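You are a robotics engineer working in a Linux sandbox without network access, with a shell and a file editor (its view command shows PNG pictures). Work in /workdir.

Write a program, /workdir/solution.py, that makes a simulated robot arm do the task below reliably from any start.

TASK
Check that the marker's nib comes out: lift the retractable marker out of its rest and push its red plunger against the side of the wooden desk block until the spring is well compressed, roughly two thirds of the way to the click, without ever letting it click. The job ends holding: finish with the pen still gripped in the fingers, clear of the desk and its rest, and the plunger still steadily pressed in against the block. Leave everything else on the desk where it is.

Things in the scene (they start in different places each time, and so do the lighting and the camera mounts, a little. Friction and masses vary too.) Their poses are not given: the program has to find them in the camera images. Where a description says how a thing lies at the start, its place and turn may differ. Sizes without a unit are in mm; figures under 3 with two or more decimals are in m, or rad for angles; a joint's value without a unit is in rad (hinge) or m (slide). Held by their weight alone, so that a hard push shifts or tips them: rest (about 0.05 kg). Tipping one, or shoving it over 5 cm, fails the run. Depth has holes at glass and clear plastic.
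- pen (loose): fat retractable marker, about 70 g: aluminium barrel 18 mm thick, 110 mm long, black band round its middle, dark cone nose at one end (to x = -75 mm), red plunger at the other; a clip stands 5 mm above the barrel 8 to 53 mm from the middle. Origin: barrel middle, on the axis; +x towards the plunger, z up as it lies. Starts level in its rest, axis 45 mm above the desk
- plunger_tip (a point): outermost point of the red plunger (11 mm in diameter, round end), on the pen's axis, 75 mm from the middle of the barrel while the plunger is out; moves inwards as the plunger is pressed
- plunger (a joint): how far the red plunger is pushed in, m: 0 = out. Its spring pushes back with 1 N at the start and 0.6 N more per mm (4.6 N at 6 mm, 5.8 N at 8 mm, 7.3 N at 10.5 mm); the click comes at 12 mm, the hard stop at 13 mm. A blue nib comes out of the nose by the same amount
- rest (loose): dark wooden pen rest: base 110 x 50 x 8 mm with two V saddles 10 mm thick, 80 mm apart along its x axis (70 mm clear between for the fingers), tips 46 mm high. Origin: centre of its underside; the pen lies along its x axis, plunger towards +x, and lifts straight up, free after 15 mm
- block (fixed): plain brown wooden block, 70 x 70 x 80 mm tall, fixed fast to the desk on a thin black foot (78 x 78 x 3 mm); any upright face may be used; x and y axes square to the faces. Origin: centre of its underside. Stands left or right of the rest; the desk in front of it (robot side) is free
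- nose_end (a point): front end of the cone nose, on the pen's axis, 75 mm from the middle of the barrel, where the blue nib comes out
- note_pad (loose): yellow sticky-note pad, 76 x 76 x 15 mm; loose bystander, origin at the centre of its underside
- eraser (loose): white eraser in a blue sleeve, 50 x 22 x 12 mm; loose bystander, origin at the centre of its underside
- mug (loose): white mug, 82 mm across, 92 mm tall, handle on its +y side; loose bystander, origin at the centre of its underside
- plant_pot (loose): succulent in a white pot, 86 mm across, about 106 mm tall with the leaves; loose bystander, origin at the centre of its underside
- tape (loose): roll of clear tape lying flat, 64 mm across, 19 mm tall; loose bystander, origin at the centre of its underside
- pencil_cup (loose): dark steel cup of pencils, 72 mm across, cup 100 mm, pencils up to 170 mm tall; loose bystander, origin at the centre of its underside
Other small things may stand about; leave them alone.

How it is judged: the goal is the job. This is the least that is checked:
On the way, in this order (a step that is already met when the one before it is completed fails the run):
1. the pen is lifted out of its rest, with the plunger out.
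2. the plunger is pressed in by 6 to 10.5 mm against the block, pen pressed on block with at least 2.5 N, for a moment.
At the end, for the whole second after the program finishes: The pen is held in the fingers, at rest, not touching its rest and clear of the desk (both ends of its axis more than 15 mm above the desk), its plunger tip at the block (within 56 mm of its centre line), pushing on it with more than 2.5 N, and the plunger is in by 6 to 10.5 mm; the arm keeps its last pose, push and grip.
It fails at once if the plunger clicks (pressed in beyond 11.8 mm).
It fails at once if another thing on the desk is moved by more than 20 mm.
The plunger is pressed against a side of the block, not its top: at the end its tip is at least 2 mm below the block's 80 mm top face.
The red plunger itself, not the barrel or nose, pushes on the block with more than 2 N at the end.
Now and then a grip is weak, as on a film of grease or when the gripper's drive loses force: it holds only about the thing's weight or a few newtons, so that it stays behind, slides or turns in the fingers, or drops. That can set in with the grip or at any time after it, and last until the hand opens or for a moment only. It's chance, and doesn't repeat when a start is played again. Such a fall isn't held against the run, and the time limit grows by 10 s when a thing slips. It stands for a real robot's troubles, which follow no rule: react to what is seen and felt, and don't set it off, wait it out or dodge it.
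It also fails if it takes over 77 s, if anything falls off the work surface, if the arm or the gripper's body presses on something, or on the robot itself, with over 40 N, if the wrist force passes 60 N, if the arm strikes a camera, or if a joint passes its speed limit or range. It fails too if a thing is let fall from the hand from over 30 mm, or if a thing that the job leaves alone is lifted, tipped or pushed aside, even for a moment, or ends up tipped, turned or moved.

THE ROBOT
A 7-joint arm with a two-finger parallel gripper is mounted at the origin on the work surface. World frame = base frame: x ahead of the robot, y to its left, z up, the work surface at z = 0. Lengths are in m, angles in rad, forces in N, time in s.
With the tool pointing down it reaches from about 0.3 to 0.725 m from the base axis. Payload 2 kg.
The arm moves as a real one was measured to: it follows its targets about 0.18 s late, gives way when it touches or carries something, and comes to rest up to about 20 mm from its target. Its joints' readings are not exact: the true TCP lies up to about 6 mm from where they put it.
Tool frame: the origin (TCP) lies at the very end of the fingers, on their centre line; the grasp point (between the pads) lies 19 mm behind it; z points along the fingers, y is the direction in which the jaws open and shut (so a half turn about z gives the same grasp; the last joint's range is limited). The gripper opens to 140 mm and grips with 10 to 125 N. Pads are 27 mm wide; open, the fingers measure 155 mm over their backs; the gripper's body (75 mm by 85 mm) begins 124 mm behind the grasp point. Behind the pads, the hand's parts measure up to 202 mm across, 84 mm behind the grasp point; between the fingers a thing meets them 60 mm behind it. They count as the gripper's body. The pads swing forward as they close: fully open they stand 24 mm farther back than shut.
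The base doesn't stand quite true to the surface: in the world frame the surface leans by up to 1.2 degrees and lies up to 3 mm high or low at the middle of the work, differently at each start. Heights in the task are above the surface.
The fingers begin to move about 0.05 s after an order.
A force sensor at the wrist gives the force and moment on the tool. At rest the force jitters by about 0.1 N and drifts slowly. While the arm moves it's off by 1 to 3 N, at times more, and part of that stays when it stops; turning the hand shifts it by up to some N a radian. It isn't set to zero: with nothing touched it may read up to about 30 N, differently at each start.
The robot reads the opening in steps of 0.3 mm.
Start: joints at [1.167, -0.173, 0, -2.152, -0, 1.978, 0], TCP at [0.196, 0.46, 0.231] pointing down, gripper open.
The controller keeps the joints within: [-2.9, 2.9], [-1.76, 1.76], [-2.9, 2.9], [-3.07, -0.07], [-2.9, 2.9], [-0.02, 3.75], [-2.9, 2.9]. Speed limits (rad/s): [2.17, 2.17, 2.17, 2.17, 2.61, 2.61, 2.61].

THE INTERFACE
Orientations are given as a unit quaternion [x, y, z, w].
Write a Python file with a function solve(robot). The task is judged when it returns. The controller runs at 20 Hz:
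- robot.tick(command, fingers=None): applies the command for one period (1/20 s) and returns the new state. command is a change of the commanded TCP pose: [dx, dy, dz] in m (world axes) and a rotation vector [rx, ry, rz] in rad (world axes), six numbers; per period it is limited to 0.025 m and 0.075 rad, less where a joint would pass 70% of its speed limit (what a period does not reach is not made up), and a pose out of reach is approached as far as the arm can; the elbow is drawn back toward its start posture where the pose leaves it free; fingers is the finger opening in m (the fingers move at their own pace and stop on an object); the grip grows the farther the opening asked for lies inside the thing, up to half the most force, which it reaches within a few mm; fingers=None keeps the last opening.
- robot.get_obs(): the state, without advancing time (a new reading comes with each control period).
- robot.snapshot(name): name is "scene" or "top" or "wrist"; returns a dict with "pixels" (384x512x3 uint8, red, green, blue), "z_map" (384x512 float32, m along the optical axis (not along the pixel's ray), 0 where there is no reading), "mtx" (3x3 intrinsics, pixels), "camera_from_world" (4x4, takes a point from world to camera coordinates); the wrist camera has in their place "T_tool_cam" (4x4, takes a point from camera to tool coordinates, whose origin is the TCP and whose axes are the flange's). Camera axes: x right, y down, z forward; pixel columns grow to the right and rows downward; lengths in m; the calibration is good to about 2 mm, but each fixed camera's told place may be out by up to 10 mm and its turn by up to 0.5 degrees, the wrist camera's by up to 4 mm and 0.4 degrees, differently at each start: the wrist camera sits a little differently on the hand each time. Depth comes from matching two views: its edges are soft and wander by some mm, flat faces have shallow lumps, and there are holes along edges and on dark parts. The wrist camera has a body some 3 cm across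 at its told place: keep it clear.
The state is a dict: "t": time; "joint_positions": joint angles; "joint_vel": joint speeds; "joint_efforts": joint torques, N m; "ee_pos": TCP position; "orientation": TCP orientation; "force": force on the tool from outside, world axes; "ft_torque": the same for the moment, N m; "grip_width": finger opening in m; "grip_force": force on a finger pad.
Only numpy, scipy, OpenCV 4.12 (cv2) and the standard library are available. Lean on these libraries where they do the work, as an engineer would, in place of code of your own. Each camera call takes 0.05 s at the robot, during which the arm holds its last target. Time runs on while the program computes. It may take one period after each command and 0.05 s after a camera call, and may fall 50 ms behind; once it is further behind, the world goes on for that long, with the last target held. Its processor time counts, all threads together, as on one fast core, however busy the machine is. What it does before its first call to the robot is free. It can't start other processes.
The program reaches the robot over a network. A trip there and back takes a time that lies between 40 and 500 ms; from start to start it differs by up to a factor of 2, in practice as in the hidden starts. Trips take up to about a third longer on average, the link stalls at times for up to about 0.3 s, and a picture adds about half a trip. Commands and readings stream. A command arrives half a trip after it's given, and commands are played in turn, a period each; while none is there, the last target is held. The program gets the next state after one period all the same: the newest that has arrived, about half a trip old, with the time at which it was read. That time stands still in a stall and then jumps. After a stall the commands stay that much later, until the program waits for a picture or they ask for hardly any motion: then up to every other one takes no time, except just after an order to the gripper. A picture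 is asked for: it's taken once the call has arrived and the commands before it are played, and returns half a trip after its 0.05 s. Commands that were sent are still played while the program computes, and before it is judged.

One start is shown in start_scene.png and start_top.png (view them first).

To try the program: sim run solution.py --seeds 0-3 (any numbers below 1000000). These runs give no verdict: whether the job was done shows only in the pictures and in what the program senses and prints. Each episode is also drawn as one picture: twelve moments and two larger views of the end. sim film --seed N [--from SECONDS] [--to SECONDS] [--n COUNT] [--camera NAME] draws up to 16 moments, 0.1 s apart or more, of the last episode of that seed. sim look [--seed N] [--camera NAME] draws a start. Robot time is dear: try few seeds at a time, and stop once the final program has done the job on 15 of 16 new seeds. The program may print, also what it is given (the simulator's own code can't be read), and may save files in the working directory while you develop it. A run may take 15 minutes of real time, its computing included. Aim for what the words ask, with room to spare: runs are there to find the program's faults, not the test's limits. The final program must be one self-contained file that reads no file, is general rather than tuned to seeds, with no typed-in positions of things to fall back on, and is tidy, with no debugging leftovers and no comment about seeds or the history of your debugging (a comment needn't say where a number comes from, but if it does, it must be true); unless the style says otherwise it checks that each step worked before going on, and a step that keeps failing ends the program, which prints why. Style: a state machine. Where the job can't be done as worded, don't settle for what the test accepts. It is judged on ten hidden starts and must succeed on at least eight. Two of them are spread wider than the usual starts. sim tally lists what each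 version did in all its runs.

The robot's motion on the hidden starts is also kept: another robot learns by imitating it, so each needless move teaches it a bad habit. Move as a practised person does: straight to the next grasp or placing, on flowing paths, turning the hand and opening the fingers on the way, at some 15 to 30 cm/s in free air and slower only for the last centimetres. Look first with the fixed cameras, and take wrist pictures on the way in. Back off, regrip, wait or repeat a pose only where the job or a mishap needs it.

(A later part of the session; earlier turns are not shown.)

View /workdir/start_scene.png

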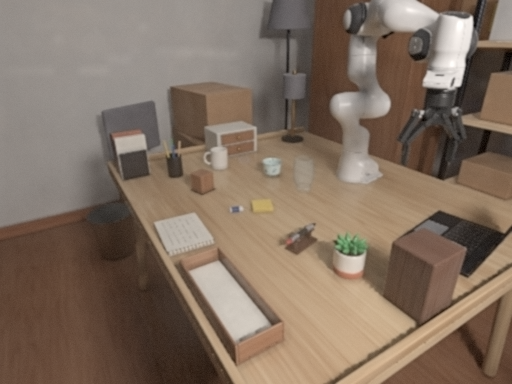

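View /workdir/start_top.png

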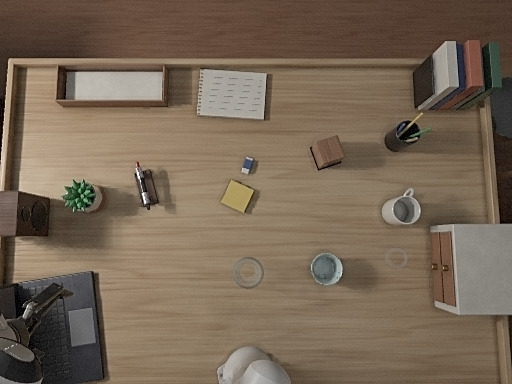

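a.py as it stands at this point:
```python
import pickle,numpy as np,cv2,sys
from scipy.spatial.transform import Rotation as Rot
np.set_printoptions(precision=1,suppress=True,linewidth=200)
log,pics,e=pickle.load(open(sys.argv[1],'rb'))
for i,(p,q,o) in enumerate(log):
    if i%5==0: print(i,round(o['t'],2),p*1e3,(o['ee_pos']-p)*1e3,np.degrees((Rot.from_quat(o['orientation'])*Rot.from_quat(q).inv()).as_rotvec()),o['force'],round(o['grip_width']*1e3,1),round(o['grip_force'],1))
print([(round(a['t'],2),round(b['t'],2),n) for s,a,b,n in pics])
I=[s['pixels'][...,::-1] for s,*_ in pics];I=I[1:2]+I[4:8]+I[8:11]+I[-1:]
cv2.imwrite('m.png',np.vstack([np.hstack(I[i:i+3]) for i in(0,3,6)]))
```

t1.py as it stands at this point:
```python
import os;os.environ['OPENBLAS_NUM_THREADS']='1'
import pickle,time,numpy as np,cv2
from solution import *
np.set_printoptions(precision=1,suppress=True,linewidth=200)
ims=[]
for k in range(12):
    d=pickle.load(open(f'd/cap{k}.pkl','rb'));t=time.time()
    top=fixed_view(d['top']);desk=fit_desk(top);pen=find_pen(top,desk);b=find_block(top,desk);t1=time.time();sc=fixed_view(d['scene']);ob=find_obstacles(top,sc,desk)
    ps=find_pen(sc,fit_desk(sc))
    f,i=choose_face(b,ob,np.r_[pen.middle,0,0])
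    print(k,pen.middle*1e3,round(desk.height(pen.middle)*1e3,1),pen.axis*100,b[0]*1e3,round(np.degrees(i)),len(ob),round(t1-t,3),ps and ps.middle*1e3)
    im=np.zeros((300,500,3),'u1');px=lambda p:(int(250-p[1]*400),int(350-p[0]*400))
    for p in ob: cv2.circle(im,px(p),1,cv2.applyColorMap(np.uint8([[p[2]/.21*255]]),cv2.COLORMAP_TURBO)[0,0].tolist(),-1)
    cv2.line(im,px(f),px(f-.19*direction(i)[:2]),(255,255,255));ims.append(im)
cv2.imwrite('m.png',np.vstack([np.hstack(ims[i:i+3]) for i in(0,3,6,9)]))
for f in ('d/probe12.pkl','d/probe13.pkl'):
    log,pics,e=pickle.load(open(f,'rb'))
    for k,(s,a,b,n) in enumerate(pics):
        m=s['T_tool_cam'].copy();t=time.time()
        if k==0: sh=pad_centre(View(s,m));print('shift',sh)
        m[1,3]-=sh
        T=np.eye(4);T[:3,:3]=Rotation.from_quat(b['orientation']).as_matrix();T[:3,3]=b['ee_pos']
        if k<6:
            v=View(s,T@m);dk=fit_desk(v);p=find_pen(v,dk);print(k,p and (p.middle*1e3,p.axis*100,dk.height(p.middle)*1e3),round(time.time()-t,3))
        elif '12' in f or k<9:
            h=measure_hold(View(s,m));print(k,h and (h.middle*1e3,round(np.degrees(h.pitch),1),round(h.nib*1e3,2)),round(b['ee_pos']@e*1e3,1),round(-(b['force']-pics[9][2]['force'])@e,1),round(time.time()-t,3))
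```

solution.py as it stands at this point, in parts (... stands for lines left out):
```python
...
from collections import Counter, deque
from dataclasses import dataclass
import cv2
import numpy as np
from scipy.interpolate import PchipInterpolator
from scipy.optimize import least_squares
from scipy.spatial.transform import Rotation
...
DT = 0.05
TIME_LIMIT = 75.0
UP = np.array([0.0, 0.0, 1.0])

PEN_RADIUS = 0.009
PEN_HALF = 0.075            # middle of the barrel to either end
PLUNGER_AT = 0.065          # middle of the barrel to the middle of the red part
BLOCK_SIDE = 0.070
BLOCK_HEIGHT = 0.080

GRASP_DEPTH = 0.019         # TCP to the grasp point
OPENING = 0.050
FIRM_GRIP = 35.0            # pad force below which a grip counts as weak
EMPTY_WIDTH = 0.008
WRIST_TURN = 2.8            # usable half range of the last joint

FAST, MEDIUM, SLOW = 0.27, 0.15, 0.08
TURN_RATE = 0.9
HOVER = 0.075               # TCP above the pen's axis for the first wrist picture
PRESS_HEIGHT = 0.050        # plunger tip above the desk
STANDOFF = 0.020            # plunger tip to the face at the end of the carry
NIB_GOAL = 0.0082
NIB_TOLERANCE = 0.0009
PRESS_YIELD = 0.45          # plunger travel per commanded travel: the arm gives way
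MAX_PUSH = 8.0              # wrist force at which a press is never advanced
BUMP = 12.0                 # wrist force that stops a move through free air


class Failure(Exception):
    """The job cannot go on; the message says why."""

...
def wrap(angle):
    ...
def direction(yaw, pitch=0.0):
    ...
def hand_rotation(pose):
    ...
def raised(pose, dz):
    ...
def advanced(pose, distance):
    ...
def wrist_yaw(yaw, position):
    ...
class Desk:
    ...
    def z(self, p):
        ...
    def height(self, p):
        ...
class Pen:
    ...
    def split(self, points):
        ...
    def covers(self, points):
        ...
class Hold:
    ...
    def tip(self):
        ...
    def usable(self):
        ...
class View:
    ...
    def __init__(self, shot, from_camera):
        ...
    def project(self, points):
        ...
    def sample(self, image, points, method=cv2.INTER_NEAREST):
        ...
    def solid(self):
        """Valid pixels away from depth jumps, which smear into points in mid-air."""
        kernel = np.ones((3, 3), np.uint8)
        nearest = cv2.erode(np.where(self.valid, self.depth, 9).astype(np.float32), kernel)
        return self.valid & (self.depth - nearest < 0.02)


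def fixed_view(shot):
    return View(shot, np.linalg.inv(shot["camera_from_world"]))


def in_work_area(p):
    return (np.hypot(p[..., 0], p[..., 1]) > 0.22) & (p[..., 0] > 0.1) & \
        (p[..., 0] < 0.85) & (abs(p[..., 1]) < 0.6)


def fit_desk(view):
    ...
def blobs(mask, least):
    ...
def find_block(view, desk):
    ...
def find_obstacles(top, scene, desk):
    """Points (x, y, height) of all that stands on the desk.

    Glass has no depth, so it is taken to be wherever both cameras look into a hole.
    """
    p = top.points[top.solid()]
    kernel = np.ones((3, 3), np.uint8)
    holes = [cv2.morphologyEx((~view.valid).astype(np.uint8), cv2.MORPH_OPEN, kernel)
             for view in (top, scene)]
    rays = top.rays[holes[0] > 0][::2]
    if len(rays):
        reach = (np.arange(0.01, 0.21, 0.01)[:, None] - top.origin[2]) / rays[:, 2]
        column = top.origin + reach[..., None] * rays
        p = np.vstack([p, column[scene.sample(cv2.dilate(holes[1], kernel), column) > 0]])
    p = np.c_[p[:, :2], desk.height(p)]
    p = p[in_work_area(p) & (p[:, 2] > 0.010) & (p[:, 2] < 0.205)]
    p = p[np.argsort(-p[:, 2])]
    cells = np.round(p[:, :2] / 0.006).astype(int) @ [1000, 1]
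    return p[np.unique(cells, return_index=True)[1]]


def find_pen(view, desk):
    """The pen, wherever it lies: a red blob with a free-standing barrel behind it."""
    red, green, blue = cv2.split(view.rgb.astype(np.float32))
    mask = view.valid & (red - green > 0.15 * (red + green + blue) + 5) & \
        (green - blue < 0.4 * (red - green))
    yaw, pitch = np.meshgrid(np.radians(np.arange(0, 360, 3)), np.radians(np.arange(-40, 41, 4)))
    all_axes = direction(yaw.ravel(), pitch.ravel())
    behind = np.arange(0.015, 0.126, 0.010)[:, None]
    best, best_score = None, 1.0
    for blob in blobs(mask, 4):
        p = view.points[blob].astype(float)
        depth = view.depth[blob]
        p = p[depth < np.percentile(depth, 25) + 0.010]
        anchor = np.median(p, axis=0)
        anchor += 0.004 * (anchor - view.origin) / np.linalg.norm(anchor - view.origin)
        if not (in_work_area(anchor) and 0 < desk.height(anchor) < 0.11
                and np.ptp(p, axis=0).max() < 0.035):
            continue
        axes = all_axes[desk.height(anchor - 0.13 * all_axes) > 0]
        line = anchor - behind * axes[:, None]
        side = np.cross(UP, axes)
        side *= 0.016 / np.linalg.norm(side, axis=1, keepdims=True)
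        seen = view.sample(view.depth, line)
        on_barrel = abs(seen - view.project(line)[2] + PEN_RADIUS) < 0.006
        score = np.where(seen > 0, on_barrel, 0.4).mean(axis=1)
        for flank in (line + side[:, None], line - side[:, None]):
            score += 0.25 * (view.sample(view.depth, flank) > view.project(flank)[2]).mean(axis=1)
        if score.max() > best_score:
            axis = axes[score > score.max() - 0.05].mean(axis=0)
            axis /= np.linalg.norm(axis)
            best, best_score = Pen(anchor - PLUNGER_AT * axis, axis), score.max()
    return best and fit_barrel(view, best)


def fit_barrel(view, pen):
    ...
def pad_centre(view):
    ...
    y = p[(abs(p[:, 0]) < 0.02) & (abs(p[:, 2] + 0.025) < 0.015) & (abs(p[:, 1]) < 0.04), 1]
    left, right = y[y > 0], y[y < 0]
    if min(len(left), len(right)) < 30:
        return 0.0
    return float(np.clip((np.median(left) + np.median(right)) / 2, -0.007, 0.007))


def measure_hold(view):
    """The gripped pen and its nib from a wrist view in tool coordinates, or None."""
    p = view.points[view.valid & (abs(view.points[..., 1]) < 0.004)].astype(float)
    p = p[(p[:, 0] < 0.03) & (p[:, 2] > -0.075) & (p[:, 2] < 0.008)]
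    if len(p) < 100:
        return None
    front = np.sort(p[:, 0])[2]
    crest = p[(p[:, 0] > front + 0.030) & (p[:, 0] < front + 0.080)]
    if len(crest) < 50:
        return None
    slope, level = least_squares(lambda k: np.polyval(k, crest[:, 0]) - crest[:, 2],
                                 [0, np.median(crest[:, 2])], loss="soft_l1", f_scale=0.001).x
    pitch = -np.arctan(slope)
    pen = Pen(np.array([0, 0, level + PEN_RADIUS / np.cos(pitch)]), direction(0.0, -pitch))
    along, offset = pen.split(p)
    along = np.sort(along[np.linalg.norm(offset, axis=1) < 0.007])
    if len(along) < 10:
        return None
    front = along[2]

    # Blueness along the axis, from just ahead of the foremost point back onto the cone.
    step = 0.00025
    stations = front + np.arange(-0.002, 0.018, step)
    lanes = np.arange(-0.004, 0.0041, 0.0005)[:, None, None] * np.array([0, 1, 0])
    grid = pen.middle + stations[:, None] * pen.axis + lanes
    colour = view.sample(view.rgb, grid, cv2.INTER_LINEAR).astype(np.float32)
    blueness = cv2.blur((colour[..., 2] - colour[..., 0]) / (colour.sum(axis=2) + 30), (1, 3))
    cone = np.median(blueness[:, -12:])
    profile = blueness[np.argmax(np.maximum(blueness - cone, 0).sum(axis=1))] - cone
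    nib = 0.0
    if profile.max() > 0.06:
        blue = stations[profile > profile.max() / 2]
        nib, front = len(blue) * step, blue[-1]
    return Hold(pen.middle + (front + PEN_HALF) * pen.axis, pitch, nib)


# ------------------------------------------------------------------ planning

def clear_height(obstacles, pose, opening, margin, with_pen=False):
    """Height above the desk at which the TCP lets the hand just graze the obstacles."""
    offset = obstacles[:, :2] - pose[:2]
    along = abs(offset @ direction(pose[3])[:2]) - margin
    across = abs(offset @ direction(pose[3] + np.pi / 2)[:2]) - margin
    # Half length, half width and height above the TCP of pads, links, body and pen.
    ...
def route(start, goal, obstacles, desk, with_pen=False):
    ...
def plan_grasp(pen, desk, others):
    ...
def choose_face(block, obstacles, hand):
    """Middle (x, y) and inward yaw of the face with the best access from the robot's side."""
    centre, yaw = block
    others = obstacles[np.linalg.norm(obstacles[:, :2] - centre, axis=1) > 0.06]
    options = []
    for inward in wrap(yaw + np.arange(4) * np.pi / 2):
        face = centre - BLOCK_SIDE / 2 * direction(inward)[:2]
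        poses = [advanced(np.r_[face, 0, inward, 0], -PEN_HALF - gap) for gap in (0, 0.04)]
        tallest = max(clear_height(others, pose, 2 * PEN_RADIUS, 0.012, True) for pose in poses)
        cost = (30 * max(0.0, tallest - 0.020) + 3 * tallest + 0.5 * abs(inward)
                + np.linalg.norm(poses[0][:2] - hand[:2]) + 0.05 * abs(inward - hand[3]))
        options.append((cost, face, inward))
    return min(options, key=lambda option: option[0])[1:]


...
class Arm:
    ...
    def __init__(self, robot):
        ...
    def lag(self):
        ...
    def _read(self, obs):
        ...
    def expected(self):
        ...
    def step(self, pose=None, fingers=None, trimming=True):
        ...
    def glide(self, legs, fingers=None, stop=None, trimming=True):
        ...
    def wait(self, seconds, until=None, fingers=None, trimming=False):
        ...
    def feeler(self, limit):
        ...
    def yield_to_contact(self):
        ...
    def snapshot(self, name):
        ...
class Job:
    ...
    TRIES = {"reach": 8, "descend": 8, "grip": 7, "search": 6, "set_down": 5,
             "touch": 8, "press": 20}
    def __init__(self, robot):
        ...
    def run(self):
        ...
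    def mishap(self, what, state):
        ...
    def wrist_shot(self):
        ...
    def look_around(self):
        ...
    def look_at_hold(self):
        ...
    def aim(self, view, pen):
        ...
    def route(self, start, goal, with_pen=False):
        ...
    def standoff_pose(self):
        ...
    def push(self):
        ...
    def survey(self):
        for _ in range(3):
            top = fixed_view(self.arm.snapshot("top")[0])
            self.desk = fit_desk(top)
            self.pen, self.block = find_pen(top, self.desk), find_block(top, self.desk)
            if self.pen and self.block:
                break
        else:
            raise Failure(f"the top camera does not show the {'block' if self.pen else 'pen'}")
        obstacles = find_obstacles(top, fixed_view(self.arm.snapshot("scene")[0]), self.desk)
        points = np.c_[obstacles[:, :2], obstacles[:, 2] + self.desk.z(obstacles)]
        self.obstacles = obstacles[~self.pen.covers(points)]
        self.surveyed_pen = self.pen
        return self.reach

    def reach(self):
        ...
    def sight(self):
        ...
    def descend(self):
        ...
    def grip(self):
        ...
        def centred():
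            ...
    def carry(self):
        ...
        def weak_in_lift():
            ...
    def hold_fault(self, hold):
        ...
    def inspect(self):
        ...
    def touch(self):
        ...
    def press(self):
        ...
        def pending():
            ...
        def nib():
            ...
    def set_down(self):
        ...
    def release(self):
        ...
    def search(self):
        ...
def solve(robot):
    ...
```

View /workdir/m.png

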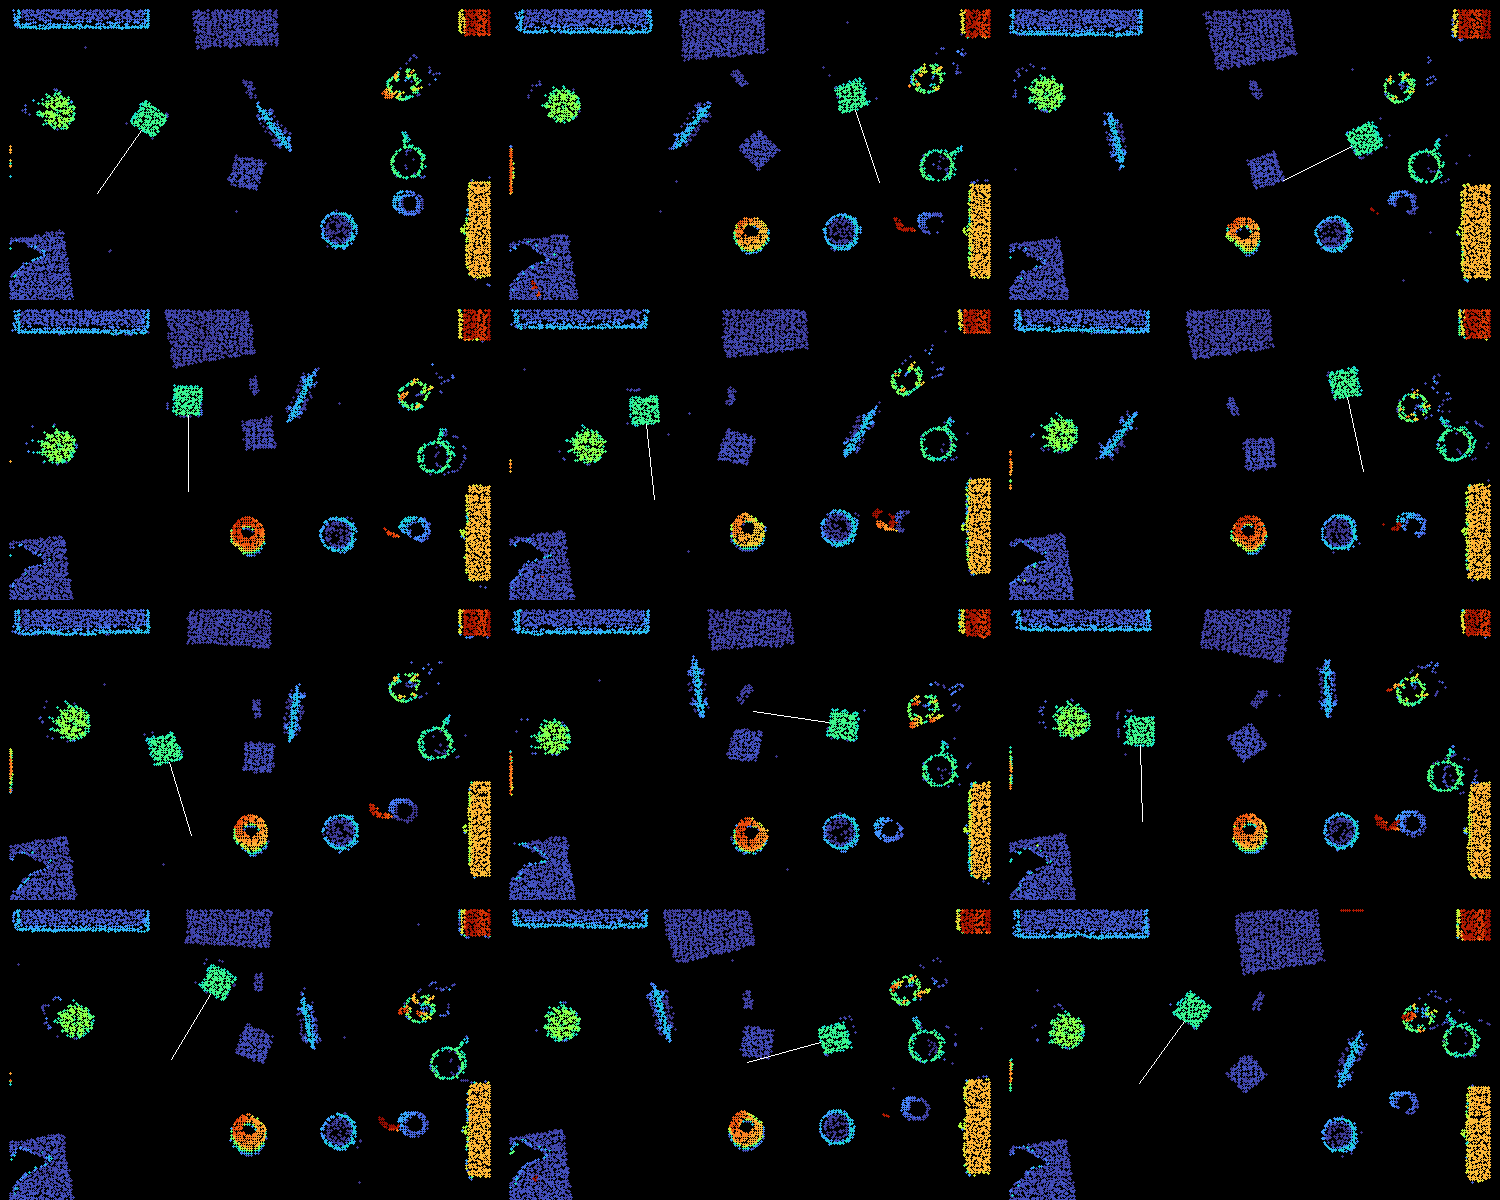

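```bash
cd /workdir; python3 - <<'E'
s=open('solution.py').read()
a=s.index('    p = top.points[top.solid()]');b=s.index('    p = np.c_[p[:, :2], desk.height(p)]')
s=s[:a]+'''    kernel = np.ones((3, 3), np.uint8)
    robot = top.valid & (top.points[..., 2] > TALLEST)
    p = top.points[top.valid & (cv2.dilate(robot.astype(np.uint8), kernel, iterations=3) == 0)]
    holes = [cv2.morphologyEx((~view.valid).astype(np.uint8), cv2.MORPH_OPEN, kernel)
             for view in (top, scene)]
    side_holes = cv2.dilate(holes[1], kernel, iterations=2)
    for blob in blobs(holes[0], 30):
        rays = top.rays[blob][:5000]
        reach = (np.arange(0.015, TALLEST, 0.01)[:, None] - top.origin[2]) / rays[:, 2]
        layers = top.origin + reach[..., None] * rays
        glass = scene.sample(side_holes, layers) > 0
        standing = np.logical_and.accumulate(glass.any(axis=1))
        p = np.vstack([p, layers[glass & standing[:, None]]])
'''+s[b:]
s=s.replace("p = p[in_work_area(p) & (p[:, 2] > 0.010) & (p[:, 2] < 0.205)]","p = p[in_work_area(p) & (p[:, 2] > 0.010)]")
s=s.replace("BLOCK_HEIGHT = 0.080\n","BLOCK_HEIGHT = 0.080\nTALLEST = 0.205             # what is seen above this height is the arm itself\n")
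a=s.index('def measure_hold');b=s.index('# ------------------------------------------------------------------ planning')
s=s[:a]+'''def measure_hold(view):
    """The gripped pen and its nib from a wrist view in tool coordinates, or None."""
    p = view.points[view.valid & (abs(view.points[..., 1]) < 0.004)].astype(float)
    p = p[(p[:, 2] > -0.075) & (p[:, 2] < 0.012)]
    lanes = np.arange(-0.003, 0.0031, 0.0005)[:, None, None] * np.array([0, 1, 0])
    step = 0.00025
    span = (-0.035, 0.005)
    for _ in range(2):
        crest = p[(p[:, 0] > span[0]) & (p[:, 0] < span[1])]
        if len(crest) < 50:
            return None
        slope, level = least_squares(lambda k: np.polyval(k, crest[:, 0]) - crest[:, 2],
                                     [0, np.median(crest[:, 2])], loss="soft_l1", f_scale=0.001).x
        pitch = -np.arctan(slope)
        origin, axis = (level + PEN_RADIUS / np.cos(pitch)) * UP, direction(0.0, -pitch)
        # Follow the axis towards the nose until the camera sees past it.
        stations = np.arange(-0.020, -0.135, -step)
        grid = origin + stations[:, None] * axis + lanes
        past = (view.sample(view.depth, grid) > view.project(grid)[2] + 0.010).mean(axis=0) > 0.8
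        if past[0] or not past.any():
            return None
        front = stations[np.argmax(past)]
        span = (front + 0.030, front + 0.080)

    # Blueness along the axis, from just ahead of that point back onto the cone.
    stations = front + np.arange(-0.003, 0.018, step)
    grid = origin + stations[:, None] * axis + lanes
    colour = view.sample(view.rgb, grid, cv2.INTER_LINEAR).astype(np.float32)
    blueness = cv2.blur((colour[..., 2] - colour[..., 0]) / (colour.sum(axis=2) + 30), (1, 3))
    blueness -= np.median(blueness[:, -12:])
    profile = blueness[np.argmax(np.maximum(blueness, 0).sum(axis=1))]
    nib = 0.0
    if profile.max() > 0.06:
        blue = stations[profile > profile.max() / 2]
        nib, front = len(blue) * step, blue[-1]
    return Hold(origin + (front + PEN_HALF) * axis, pitch, nib)


'''+s[b:]
s=s.replace("MAX_PUSH = 8.0 ","MAX_PUSH = 7.2 ")
s=s.replace("3 * tallest + 0.5 * abs(inward)","10 * tallest + 0.8 * abs(inward)")
open('solution.py','w').write(s)
E
sed 's/        if score.max() > best_score:/        print("   cand",anchor*1e3,len(p),score.max().round(2))\n&/' solution.py > sdbg.py; sed 's/from solution/from sdbg/' t1.py > t2.py; python3 t2.py
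python3 -c "
import pickle,cv2,numpy as np
I=[pickle.load(open(f'd/cap{k}.pkl','rb'))['top']['pixels'][...,::-1] for k in (11,)]
cv2.imwrite('m2.png',cv2.resize(I[0],None,fx=3,fy=3,interpolation=0))"
```

View /workdir/m2.png

```text
   cand [610.1 -24.6  42.6] 7 1.25
   cand [586.6 206.1   7.4] 4 0.94
   cand [564.6 218.8   9.6] 4 0.67
0 [555.4 -59.3  48.3] 44.8 [81.2 58.4  0.7] [576.2 251.6] -35 3841 0.039 None
   cand [607.2 108.2  52.2] 10 1.42
1 [555.7 147.9  49.9] 43.6 [ 78.6 -61.8   2.4] [ 632.  -251.8] 19 4188 0.023 None
   cand [588.9 349.7  35.7] 13 1.33
   cand [595.9 332.8  34.7] 13 1.17
   cand [676.3 527.9   1.4] 41 0.81
2 [526.  334.5  43.4] 44.5 [96.7 25.4  1.9] [ 525.5 -285.5] -63 4363 0.026 [532.2 319.6  35.1]
   cand [ 689.7 -158.1   34.4] 11 1.4
3 [ 632.2 -128.3   39. ] 43.9 [ 90.8 -42.    0.4] [621.1 154.9] 0 4284 0.026 None
   cand [ 596.5 -308.9   41.3] 7 1.4
   cand [529.5 439.6  11. ] 10 0.77
   cand [509.5 451.9   8.9] 5 0.83
4 [ 542.3 -272.8   45.4] 44.8 [ 83.9 -54.4   2.5] [598.8 262.2] 6 4026 0.019 None
   cand [585.1 289.   38.3] 6 1.35
5 [532.9 326.8  47.2] 45.5 [ 80.1 -59.8   1.5] [ 665.2 -236.4] 12 4156 0.025 None
   cand [ 655.5 -119.6   42.3] 10 1.33
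6 [ 591.6 -110.    49.3] 44.9 [ 99.  -14.2   0.5] [501.7 211.1] 17 4089 0.024 None
   cand [715.9 136.6  46.9] 11 1.42
   cand [706.  144.2  49.2] 6 1.29
   cand [540.5 537.7  24. ] 8 0.93
7 [651.4 128.9  47. ] 44.6 [99.1 12.8  2.9] [ 562.2 -231.5] -99 4039 0.026 [641.7 134.3  48.2]
   cand [ 719.  -192.2   42.5] 10 1.25
   cand [ 216.1 -553.8   68.2] 5 1.23
8 [ 654.1 -194.    45.3] 45.2 [99.8  4.9  4.9] [546.8 273.6] 1 4065 0.032 None
   cand [ 635.6 -134.7   30. ] 5 1.38
9 [ 571.9 -143.8   39.5] 45.6 [98.3 18.3 -1.6] [668.7  79.9] -31 3984 0.022 None
   cand [656.2 236.7  35.4] 5 1.17
   cand [635.  234.4  34. ] 14 1.24
10 [593.6 220.1  42. ] 45.1 [95.9 28.4  2.3] [ 528.6 -211.2] -75 4163 0.026 [571.7 219.3  35. ]
   cand [ 612.  -411.5   84.2] 3 0.72
   cand [ 537.6 -277.4   41.5] 6 1.17
   cand [268.7 462.3   5.3] 5 1.23
11 [258.5 526.6   2.8] 6.3 [ 15.4 -98.8   2.4] [598.4 143.8] -36 4230 0.036 None
shift 0.0002717049792408943
   cand [581.3 -41.   42.9] 9 1.21
   cand [597.3 -57.7  43.4] 4 1.12
   cand [612.6 -33.2  49.4] 59 1.44
   cand [610.9 -28.6  46.5] 8 1.44
0 (array([559. , -70. ,  48.1]), array([81.8, 57.6,  0.7]), np.float64(45.08347565371689)) 0.048
   cand [608.9 -28.   50.7] 59 1.5
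   cand [607.  -23.1  46.3] 6 1.46
1 (array([555.2, -64.7,  49.2]), array([81.6, 57.8,  1.3]), np.float64(45.063458873804116)) 0.024
   cand [573.1 -37.1  42.7] 2 1.16
   cand [589.3 -55.4  45.3] 6 1.06
   cand [608.2 -28.1  50.1] 65 1.5
   cand [605.7 -23.3  47.6] 8 1.48
   cand [531.7 228.2   2.1] 5 0.58
2 (array([554.5, -64.8,  49.2]), array([81.3, 58.3,  1.2]), np.float64(44.996511900396854)) 0.037
   cand [571.6 -35.8  28.4] 5 1.14
   cand [606.6 -25.8  38.5] 111 1.48
3 (array([553.6, -63.5,  37.6]), array([81. , 58.6,  0.8]), np.float64(45.06151424180805)) 0.024
   cand [607.6 -24.8  50. ] 121 1.48
4 (array([554.6, -62.4,  48.9]), array([80.8, 59. ,  1.1]), np.float64(44.99299237351538)) 0.021
   cand [587.4 -53.7  40.3] 21 1.02
   cand [591.  -49.1  44.9] 17 1.08
   cand [548.8 -23.8  91.5] 4 0.73
   cand [607.5 -22.1  50.6] 170 1.48
5 (array([554.8, -60.2,  49. ]), array([81.1, 58.5,  1.1]), np.float64(45.078071468970364)) 0.038
6 (array([ -3.5,  -0. , -19.5]), np.float64(0.4), 0.0) 274.7 -0.0 0.006
7 (array([ -4.2,  -0. , -19.5]), np.float64(0.4), 0.0) 280.7 0.0 0.005
8 (array([ -4.2,  -0. , -19.5]), np.float64(0.5), 0.0) 412.2 -0.8 0.006
9 (array([ -3.5,  -0. , -19.5]), np.float64(0.5), 0.0) 403.2 0.0 0.005
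10 (array([ -3.5,  -0. , -19.5]), np.float64(0.5), 0.0) 405.3 0.3 0.006
11 (array([ -3.5,  -0. , -19.5]), np.float64(0.5), 0.0) 410.1 -0.3 0.006
12 (array([ -3.5,  -0. , -19.4]), np.float64(0.2), 0.0) 414.6 0.0 0.006
13 (array([ -3.5,  -0. , -19.4]), np.float64(0.2), 0.0) 420.1 0.0 0.006
14 (array([ -3.5,  -0. , -19.5]), np.float64(0.4), 0.0) 425.8 -0.0 0.006
15 (array([ -3.5,  -0. , -19.5]), np.float64(0.3), 0.0) 430.4 1.7 0.005
16 (array([ -4.2,  -0. , -19.5]), np.float64(0.6), 0.0) 432.8 2.2 0.005
17 (array([ -2.7,  -0. , -19.6]), np.float64(0.6), 3.25) 435.2 3.9 0.005
18 (array([ -2.7,  -0. , -19.6]), np.float64(0.8), 5.25) 437.1 5.1 0.005
19 (array([ -2.7,  -0. , -19.5]), np.float64(0.6), 7.0) 439.1 6.2 0.005
20 (array([ -2.7,  -0. , -19.4]), np.float64(0.5), 7.5) 439.1 6.1 0.005
21 (array([ -2.7,  -0. , -19.5]), np.float64(0.6), 7.5) 439.1 6.0 0.006
22 (array([ -2.7,  -0. , -19.5]), np.float64(0.6), 7.5) 439.1 6.0 0.005
23 (array([ -2.7,  -0. , -19.4]), np.float64(0.5), 7.5) 439.1 6.1 0.005
shift 0.003666565753519535
   cand [607.1 330.9  46.1] 77 1.48
   cand [624.9 466.9  12.2] 11 0.4
0 (array([543.5, 317.5,  45.4]), array([97.8, 21.1,  0.3]), np.float64(45.04035411980005)) 0.029
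   cand [602.7 333.3  46.9] 75 1.5
   cand [620.9 466.5  14.9] 6 0.4
1 (array([539.2, 319.1,  46.1]), array([97.5, 22.1,  0.1]), np.float64(44.967917552947284)) 0.023
   cand [602.8 333.1  46.7] 82 1.43
2 (array([539.3, 318.9,  46.3]), array([97.6, 21.6,  0.2]), np.float64(45.15856880654246)) 0.019
   cand [602.1 333.9  36.5] 108 1.4
   cand [623.3 464.1   2.9] 37 0.45
3 (array([538.7, 319.5,  36. ]), array([97.5, 22.1, -0.1]), np.float64(45.031183869289976)) 0.023
   cand [601.9 334.3  46.5] 120 1.4
   cand [624.5 464.1  12.9] 69 0.42
4 (array([538.4, 320.2,  46. ]), array([97.6, 21.6,  0.7]), np.float64(45.00787808699787)) 0.025
   cand [511.2 297.4  95.3] 4 0.79
5 None 0.016
6 (array([ 13. ,   0. , -16.5]), np.float64(0.0), 0.0) 614.9 -0.1 0.006
7 (array([ 44.5,   0. , -35.3]), np.float64(-30.7), 0.0) 622.8 -0.2 0.008
8 (array([ 36.7,   0. , -30.7]), np.float64(-41.2), 0.0) 198.7 0.7 0.009
```

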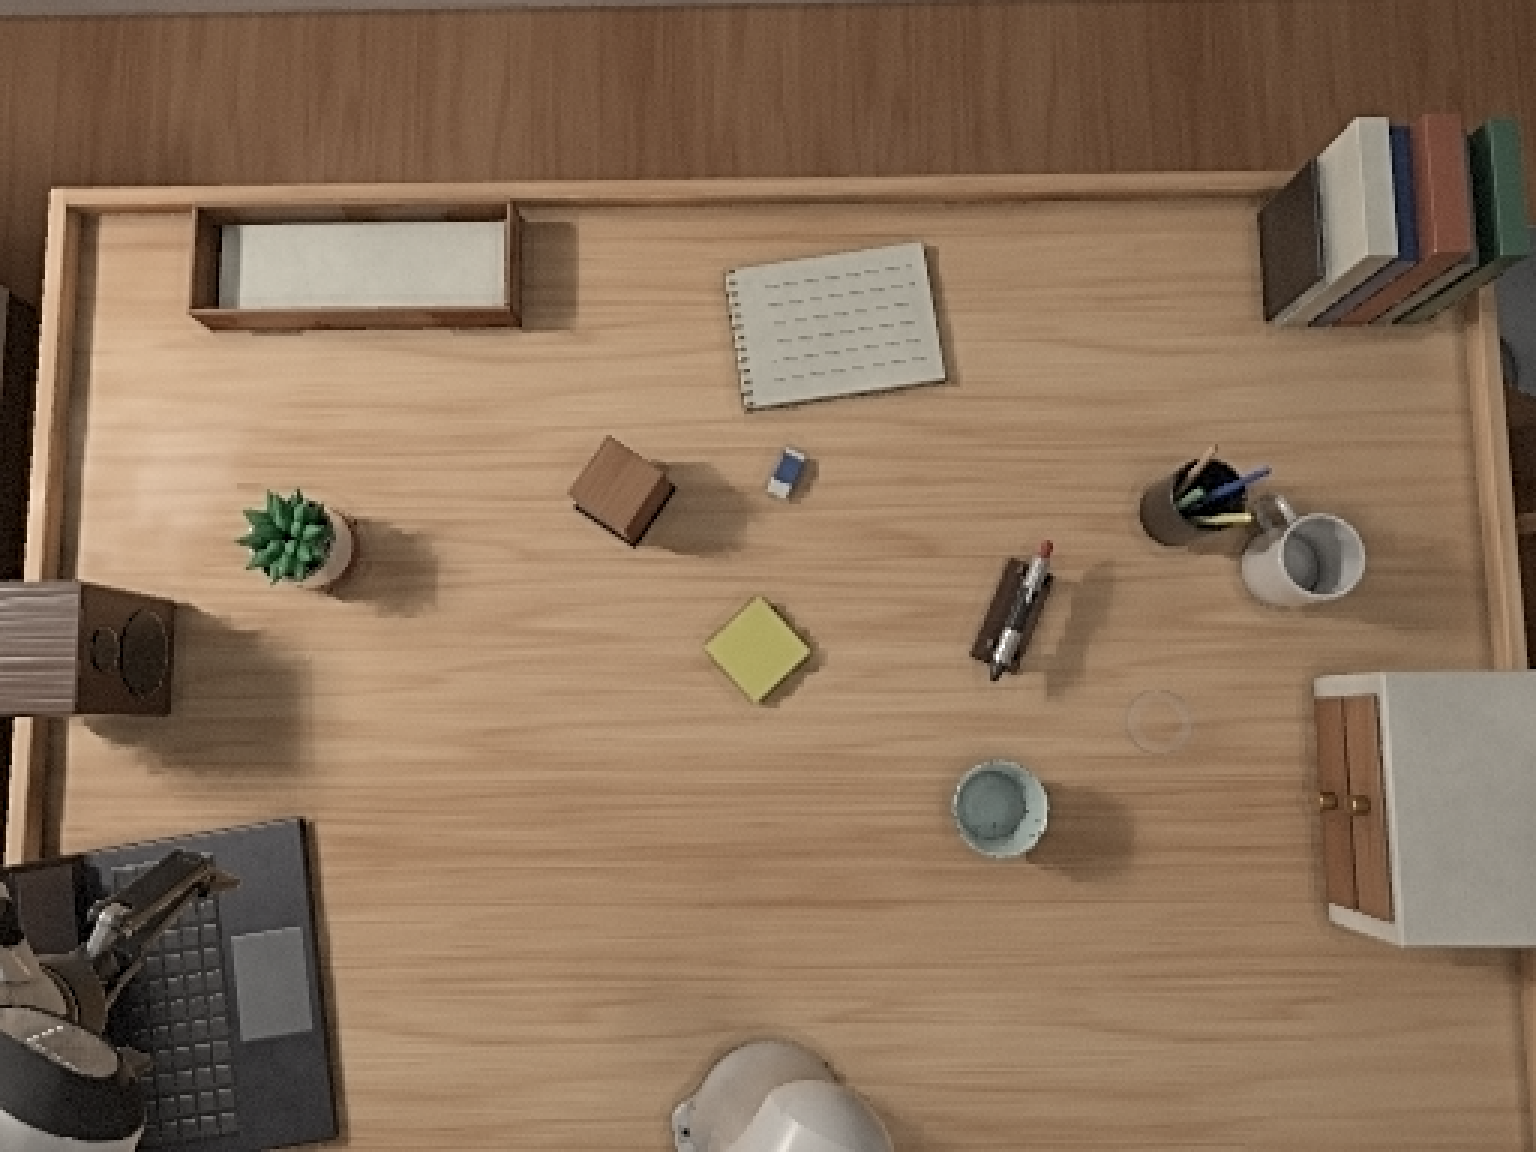

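```bash
cd /workdir; python3 - <<'E'
s=open('solution.py').read()
s=s.replace('''def find_pen(view, desk):
''','''def find_resting_pen(view, desk):
    """The pen in its rest: a long thin strip at that height, redder at the plunger's end."""
    height = desk.height(view.points)
    mask = (view.valid & in_work_area(view.points) & (height > REST_HEIGHT - 0.013))
    bridged = cv2.morphologyEx(mask.astype(np.uint8), cv2.MORPH_CLOSE, np.ones((3, 3), np.uint8))
    best, best_error = None, 0.035
    for blob in blobs(bridged, 100):
        blob &= mask
        p, rgb = view.points[blob].astype(float), view.rgb[blob].astype(float)
        middle = p.mean(axis=0)
        axis = np.r_[np.linalg.svd((p - middle)[:, :2], full_matrices=False)[2][0], 0]
        along, across = (p - middle) @ axis, (p - middle) @ np.cross(UP, axis)
        error = abs(np.ptp(along) - 2 * PEN_HALF) + \\
            abs(np.percentile(height[blob], 80) - REST_HEIGHT - PEN_RADIUS)
        if across.std() > 0.010 or error > best_error:
            continue
        redness = rgb @ [1, -2, 1]
        ends = [np.sort(redness[end])[-6:].mean()
                for end in (along > along.max() - 0.02, along < along.min() + 0.02)]
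        middle += axis * (along.max() + along.min()) / 2
        middle[2] = desk.z(middle) + REST_HEIGHT
        best, best_error = Pen(middle, axis if ends[0] > ends[1] else -axis), error
    return best


def find_pen(view, desk):
''')
s=s.replace("BLOCK_SIDE = 0.070","REST_HEIGHT = 0.045         # the pen's axis above the desk while it lies in the rest\nBLOCK_SIDE = 0.070")
s=s.replace("self.pen, self.block = find_pen(top, self.desk), find_block(top, self.desk)","self.pen, self.block = find_resting_pen(top, self.desk), find_block(top, self.desk)")
s=s.replace("""        if score.max() > best_score:
""","""        score += 0.4 * min(1.0, len(p) * (np.median(depth) / view.mtx[0, 0]) ** 2 / PLUNGER_AREA)
        if score.max() > best_score:
""").replace("best, best_score = None, 1.0\n","best, best_score = None, 1.25\n")
s=s.replace("REST_HEIGHT = 0.045","PLUNGER_AREA = 1.5e-4       # of the red part seen from the side\nREST_HEIGHT = 0.045")
s=s.replace("NIB_GOAL = 0.0082","NIB_GOAL = 0.008")
open('solution.py','w').write(s)
E
sed -i 's/pen=find_pen(top,desk)/pen=find_resting_pen(top,desk)/' t1.py; python3 t1.py | head -19
cat > dev_tail.py <<'E'

# ---- development wrapper
import pickle as _pk, os as _os, time as _tm
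_solve=solve
FAULT='@FAULT@'
class _Rec:
    def __init__(s,r): s.r=r;s.log=[];s.pics=[];s.job=None;s.f=None;s.n=0;s.on=None;s.done=False
    def get_obs(s): return s.r.get_obs()
    def tick(s,c,f=None):
        import sys
        if f is not None: s.f=f
        if FAULT and not s.done:
            fr=sys._getframe();names=[]
            while fr: names.append(fr.f_code.co_name);fr=fr.f_back
            st,k,w,dur=FAULT.split(',')
            if st in names: s.n+=1
            if s.on is None and s.n>=int(k): s.on=0;print('INJECT',FAULT)
            if s.on is not None:
                s.on+=1
                if s.f>0.02 or s.on>int(dur): s.done=True;f=s.f
                else: f=float(w)
        o=s.r.tick(c,f);a=s.job.arm;s.log.append((a.pose.copy(),a.trim.copy(),o));return o
    def snapshot(s,n):
        x=s.r.snapshot(n);s.pics.append((n,x,s.r.get_obs(),len(s.log)));return x
def solve(robot):
    r=_Rec(robot);j=Job(r);r.job=j
    try:
        j.run();print('DONE')
    except Failure as e: print('STOPPED',e)
    finally:
        np.set_printoptions(precision=1,suppress=True)
        print('trip',round(j.arm.trip,3),'camshift',j.camera_shift,'survey',j.survey_shift*1e3,'inward',j.inward)
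        if j.hold: print('hold',j.hold.middle*1e3,round(np.degrees(j.hold.pitch),1),'contact err',round(1e3*((j.arm.position-j.standoff_pose()[:3])@direction(j.inward)-STANDOFF-j.hold.nib),1) if j.inward is not None else None)
        name='/workdir/d/run_%d.pkl'%(abs(r.log[0][2]['force'][0])*1e4);print(name)
        _pk.dump((r.log,r.pics),open(name,'wb'))
E
cat > go.sh <<'E'
#!/bin/bash
cd /workdir; (cat solution.py; sed "s/@FAULT@/$2/" dev_tail.py) > dev.py; sim run dev.py --seeds $1
E
chmod +x go.sh; ./go.sh 0-3
```

```text
0 [558.1 -57.3  48.5] 45.0 [81.4 58.1 -0. ] [576.2 251.6] -35 3841 0.023 None
1 [557.3 146.2  51.4] 45.0 [ 78.5 -61.9  -0. ] [ 632.  -251.8] 19 4188 0.022 None
2 [526.4 333.5  43.8] 45.0 [97.3 23.2 -0. ] [ 525.5 -285.5] -63 4363 0.02 [532.2 319.6  35.1]
3 [ 634.6 -129.5   40.1] 45.0 [ 89.9 -43.8  -0. ] [621.1 154.9] 0 4284 0.022 None
4 [ 547.  -275.4   45.5] 45.0 [ 83.9 -54.4  -0. ] [598.8 262.2] 6 4026 0.013 None
5 [535.  326.4  46.7] 45.0 [ 79.7 -60.4  -0. ] [ 665.2 -236.4] 12 4156 0.016 None
6 [ 591.  -109.9   49.4] 45.0 [ 98.7 -15.9  -0. ] [501.7 211.1] 17 4089 0.018 None
7 [655.1 129.1  47.4] 45.0 [98.9 14.5 -0. ] [ 562.2 -231.5] -99 4039 0.017 [641.7 134.3  48.2]
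8 [ 655.8 -192.1   45.1] 45.0 [99.9  4.7 -0. ] [546.8 273.6] 1 4065 0.017 None
9 [ 571.8 -143.8   38.9] 45.0 [98.1 19.5 -0. ] [668.7  79.9] -31 3984 0.015 None
10 [593.3 221.1  41.9] 45.0 [96.3 26.9 -0. ] [ 528.6 -211.2] -75 4163 0.016 [571.7 219.3  35. ]
11 [ 477.4 -250.1   47.7] 45.0 [ 92.9 -37.1  -0. ] [598.4 143.8] -36 4230 0.019 None
shift 0.0002717049792408943
0 (array([559. , -70. ,  48.1]), array([81.8, 57.6,  0.7]), np.float64(45.08347565371689)) 0.045
1 (array([555.2, -64.7,  49.2]), array([81.6, 57.8,  1.3]), np.float64(45.063458873804116)) 0.023
2 (array([554.5, -64.8,  49.2]), array([81.3, 58.3,  1.2]), np.float64(44.996511900396854)) 0.036
3 (array([553.6, -63.5,  37.6]), array([81. , 58.6,  0.8]), np.float64(45.06151424180805)) 0.022
4 (array([554.6, -62.4,  48.9]), array([80.8, 59. ,  1.1]), np.float64(44.99299237351538)) 0.018
5 (array([554.8, -60.2,  49. ]), array([81.1, 58.5,  1.1]), np.float64(45.078071468970364)) 0.036
seed 0: ran (34.05 s)
  peaks (forces smoothed over 0.04 s; joint_speed as a share of its limit): {'wrist_N': 1.73, 'joint_speed': 0.26}
  printed:
      0.0 s  survey
      0.4 s  reach
      3.3 s  sight
      3.6 s  descend
      4.6 s  grip
      6.1 s    the fingers closed on nothing
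      6.1 s  search
      6.8 s  reach
      7.3 s  sight
      7.5 s  descend
      8.9 s  grip
     10.6 s    the fingers closed on nothing
     10.6 s  search
     11.2 s  reach
     11.7 s  sight
     11.9 s  descend
     13.3 s  grip
     14.9 s    the fingers closed on nothing
     14.9 s  search
     15.5 s  reach
     15.9 s  sight
     16.1 s  descend
     17.4 s  grip
     19.0 s    the fingers closed on nothing
     19.0 s  search
     19.7 s  reach
     20.1 s  sight
     20.4 s  descend
     21.7 s  grip
     23.4 s    the fingers closed on nothing
     23.4 s  search
     24.1 s  reach
     24.5 s  sight
     24.9 s  descend
     26.2 s  grip
     28.0 s    the fingers closed on nothing
     28.0 s  search
     28.9 s  reach
     29.3 s  sight
     29.6 s  descend
     30.8 s  grip
     32.6 s    the fingers closed on nothing
    STOPPED step 'search' keeps failing (last trouble: the fingers closed on nothing)
    trip 0.122 camshift 0.0002535879611968994 survey [-3.4 -4.4] inward None
    /workdir/d/run_30004.pkl
seed 1: ran (29.96 s)
  peaks (forces smoothed over 0.04 s; joint_speed as a share of its limit): {'wrist_N': 2.02, 'joint_speed': 0.22}
  printed:
      0.0 s  survey
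      0.4 s  reach
      2.3 s  sight
      2.5 s  descend
      3.8 s  grip
      5.2 s    the fingers closed on nothing
      5.2 s  search
      5.9 s  reach
      6.4 s  sight
      6.7 s  descend
      8.0 s  grip
      9.6 s    the fingers closed on nothing
      9.6 s  search
     10.2 s  reach
     10.7 s  sight
     10.9 s  descend
     12.3 s  grip
     13.9 s    the fingers closed on nothing
     13.9 s  search
     14.5 s  reach
     15.0 s  sight
     15.2 s  descend
     16.6 s  grip
     17.2 s    the fingers closed on nothing
     17.2 s  search
     17.9 s  reach
     18.4 s  sight
     18.6 s  descend
     20.1 s  grip
     20.7 s    the fingers closed on nothing
     20.7 s  search
     21.3 s  reach
     21.7 s  sight
     21.9 s  descend
     23.4 s  grip
     25.0 s    the fingers closed on nothing
     25.0 s  search
     25.6 s  reach
     26.1 s  sight
     26.3 s  descend
     27.2 s  grip
     28.5 s    the fingers closed on nothing
    STOPPED step 'search' keeps failing (last trouble: the fingers closed on nothing)
    trip 0.122 camshift 0.0035990383476018906 survey [ 11.  -12.8] inward None
    /workdir/d/run_8367.pkl
seed 2: ran (29.9 s, 0.05 s of it while the program computed)
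  peaks (forces smoothed over 0.04 s; joint_speed as a share of its limit): {'wrist_N': 1.94, 'joint_speed': 0.32}
  printed:
      0.0 s  survey
      0.5 s  reach
      4.1 s  sight
      4.3 s  descend
      5.6 s  grip
      6.9 s    the fingers closed on nothing
      6.9 s  search
      7.6 s  reach
      8.1 s  sight
      8.4 s  descend
      9.9 s  grip
     10.9 s    the fingers closed on nothing
     10.9 s  search
     11.5 s  reach
     12.0 s  sight
     12.3 s  descend
     13.7 s  grip
     14.4 s    the fingers closed on nothing
     14.4 s  search
     15.0 s  reach
     15.5 s  sight
     15.8 s  descend
     17.2 s  grip
     17.9 s    the fingers closed on nothing
     17.9 s  search
     18.6 s  reach
     19.0 s  sight
     19.4 s  descend
     20.9 s  grip
     21.6 s    the fingers closed on nothing
     21.6 s  search
     22.2 s  reach
     22.7 s  sight
     23.0 s  descend
     24.4 s  grip
     25.1 s    the fingers closed on nothing
     25.1 s  search
     25.8 s  reach
     26.2 s  sight
     26.4 s  descend
     27.8 s  grip
     28.4 s    the fingers closed on nothing
    STOPPED step 'search' keeps failing (last trouble: the fingers closed on nothing)
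    trip 0.128 camshift 0.00028029363602399826 survey [-9.9 -5. ] inward None
    /workdir/d/run_2080.pkl
seed 3: ran (32.8 s, 0.1 s of it while the program computed)
  peaks (forces smoothed over 0.04 s; joint_speed as a share of its limit): {'wrist_N': 1.6, 'joint_speed': 0.19}
  printed:
      0.0 s  survey
      0.3 s  reach
      3.0 s  sight
      3.2 s  descend
      4.4 s  grip
      6.0 s    the fingers closed on nothing
      6.0 s  search
      6.6 s  reach
      7.2 s  sight
      7.3 s  descend
      8.8 s  grip
     10.3 s    the fingers closed on nothing
     10.3 s  search
     10.9 s  reach
     11.4 s  sight
     11.7 s  descend
     13.1 s  grip
     14.6 s    the fingers closed on nothing
     14.6 s  search
     15.3 s  reach
     15.8 s  sight
     16.0 s  descend
     17.3 s  grip
     18.9 s    the fingers closed on nothing
     18.9 s  search
     19.5 s  reach
     20.0 s  sight
     20.1 s  descend
     21.5 s  grip
     23.1 s    the fingers closed on nothing
     23.1 s  search
     23.7 s  reach
     24.2 s  sight
     24.4 s  descend
     25.7 s  grip
     27.3 s    the fingers closed on nothing
     27.3 s  search
     27.9 s  reach
     28.3 s  sight
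     28.5 s  descend
     29.8 s  grip
     31.4 s    the fingers closed on nothing
    STOPPED step 'search' keeps failing (last trouble: the fingers closed on nothing)
    trip 0.094 camshift 0.0010143117979168892 survey [2.9 5.8] inward None
    /workdir/d/run_26981.pkl
seed 0 drawn, picture: /workdir/pics/film_18_0.png
seed 1 drawn, picture: /workdir/pics/film_18_1.png
seed 2 drawn, picture: /workdir/pics/film_18_2.png
seed 3 drawn, picture: /workdir/pics/film_18_3.png
4 run
```

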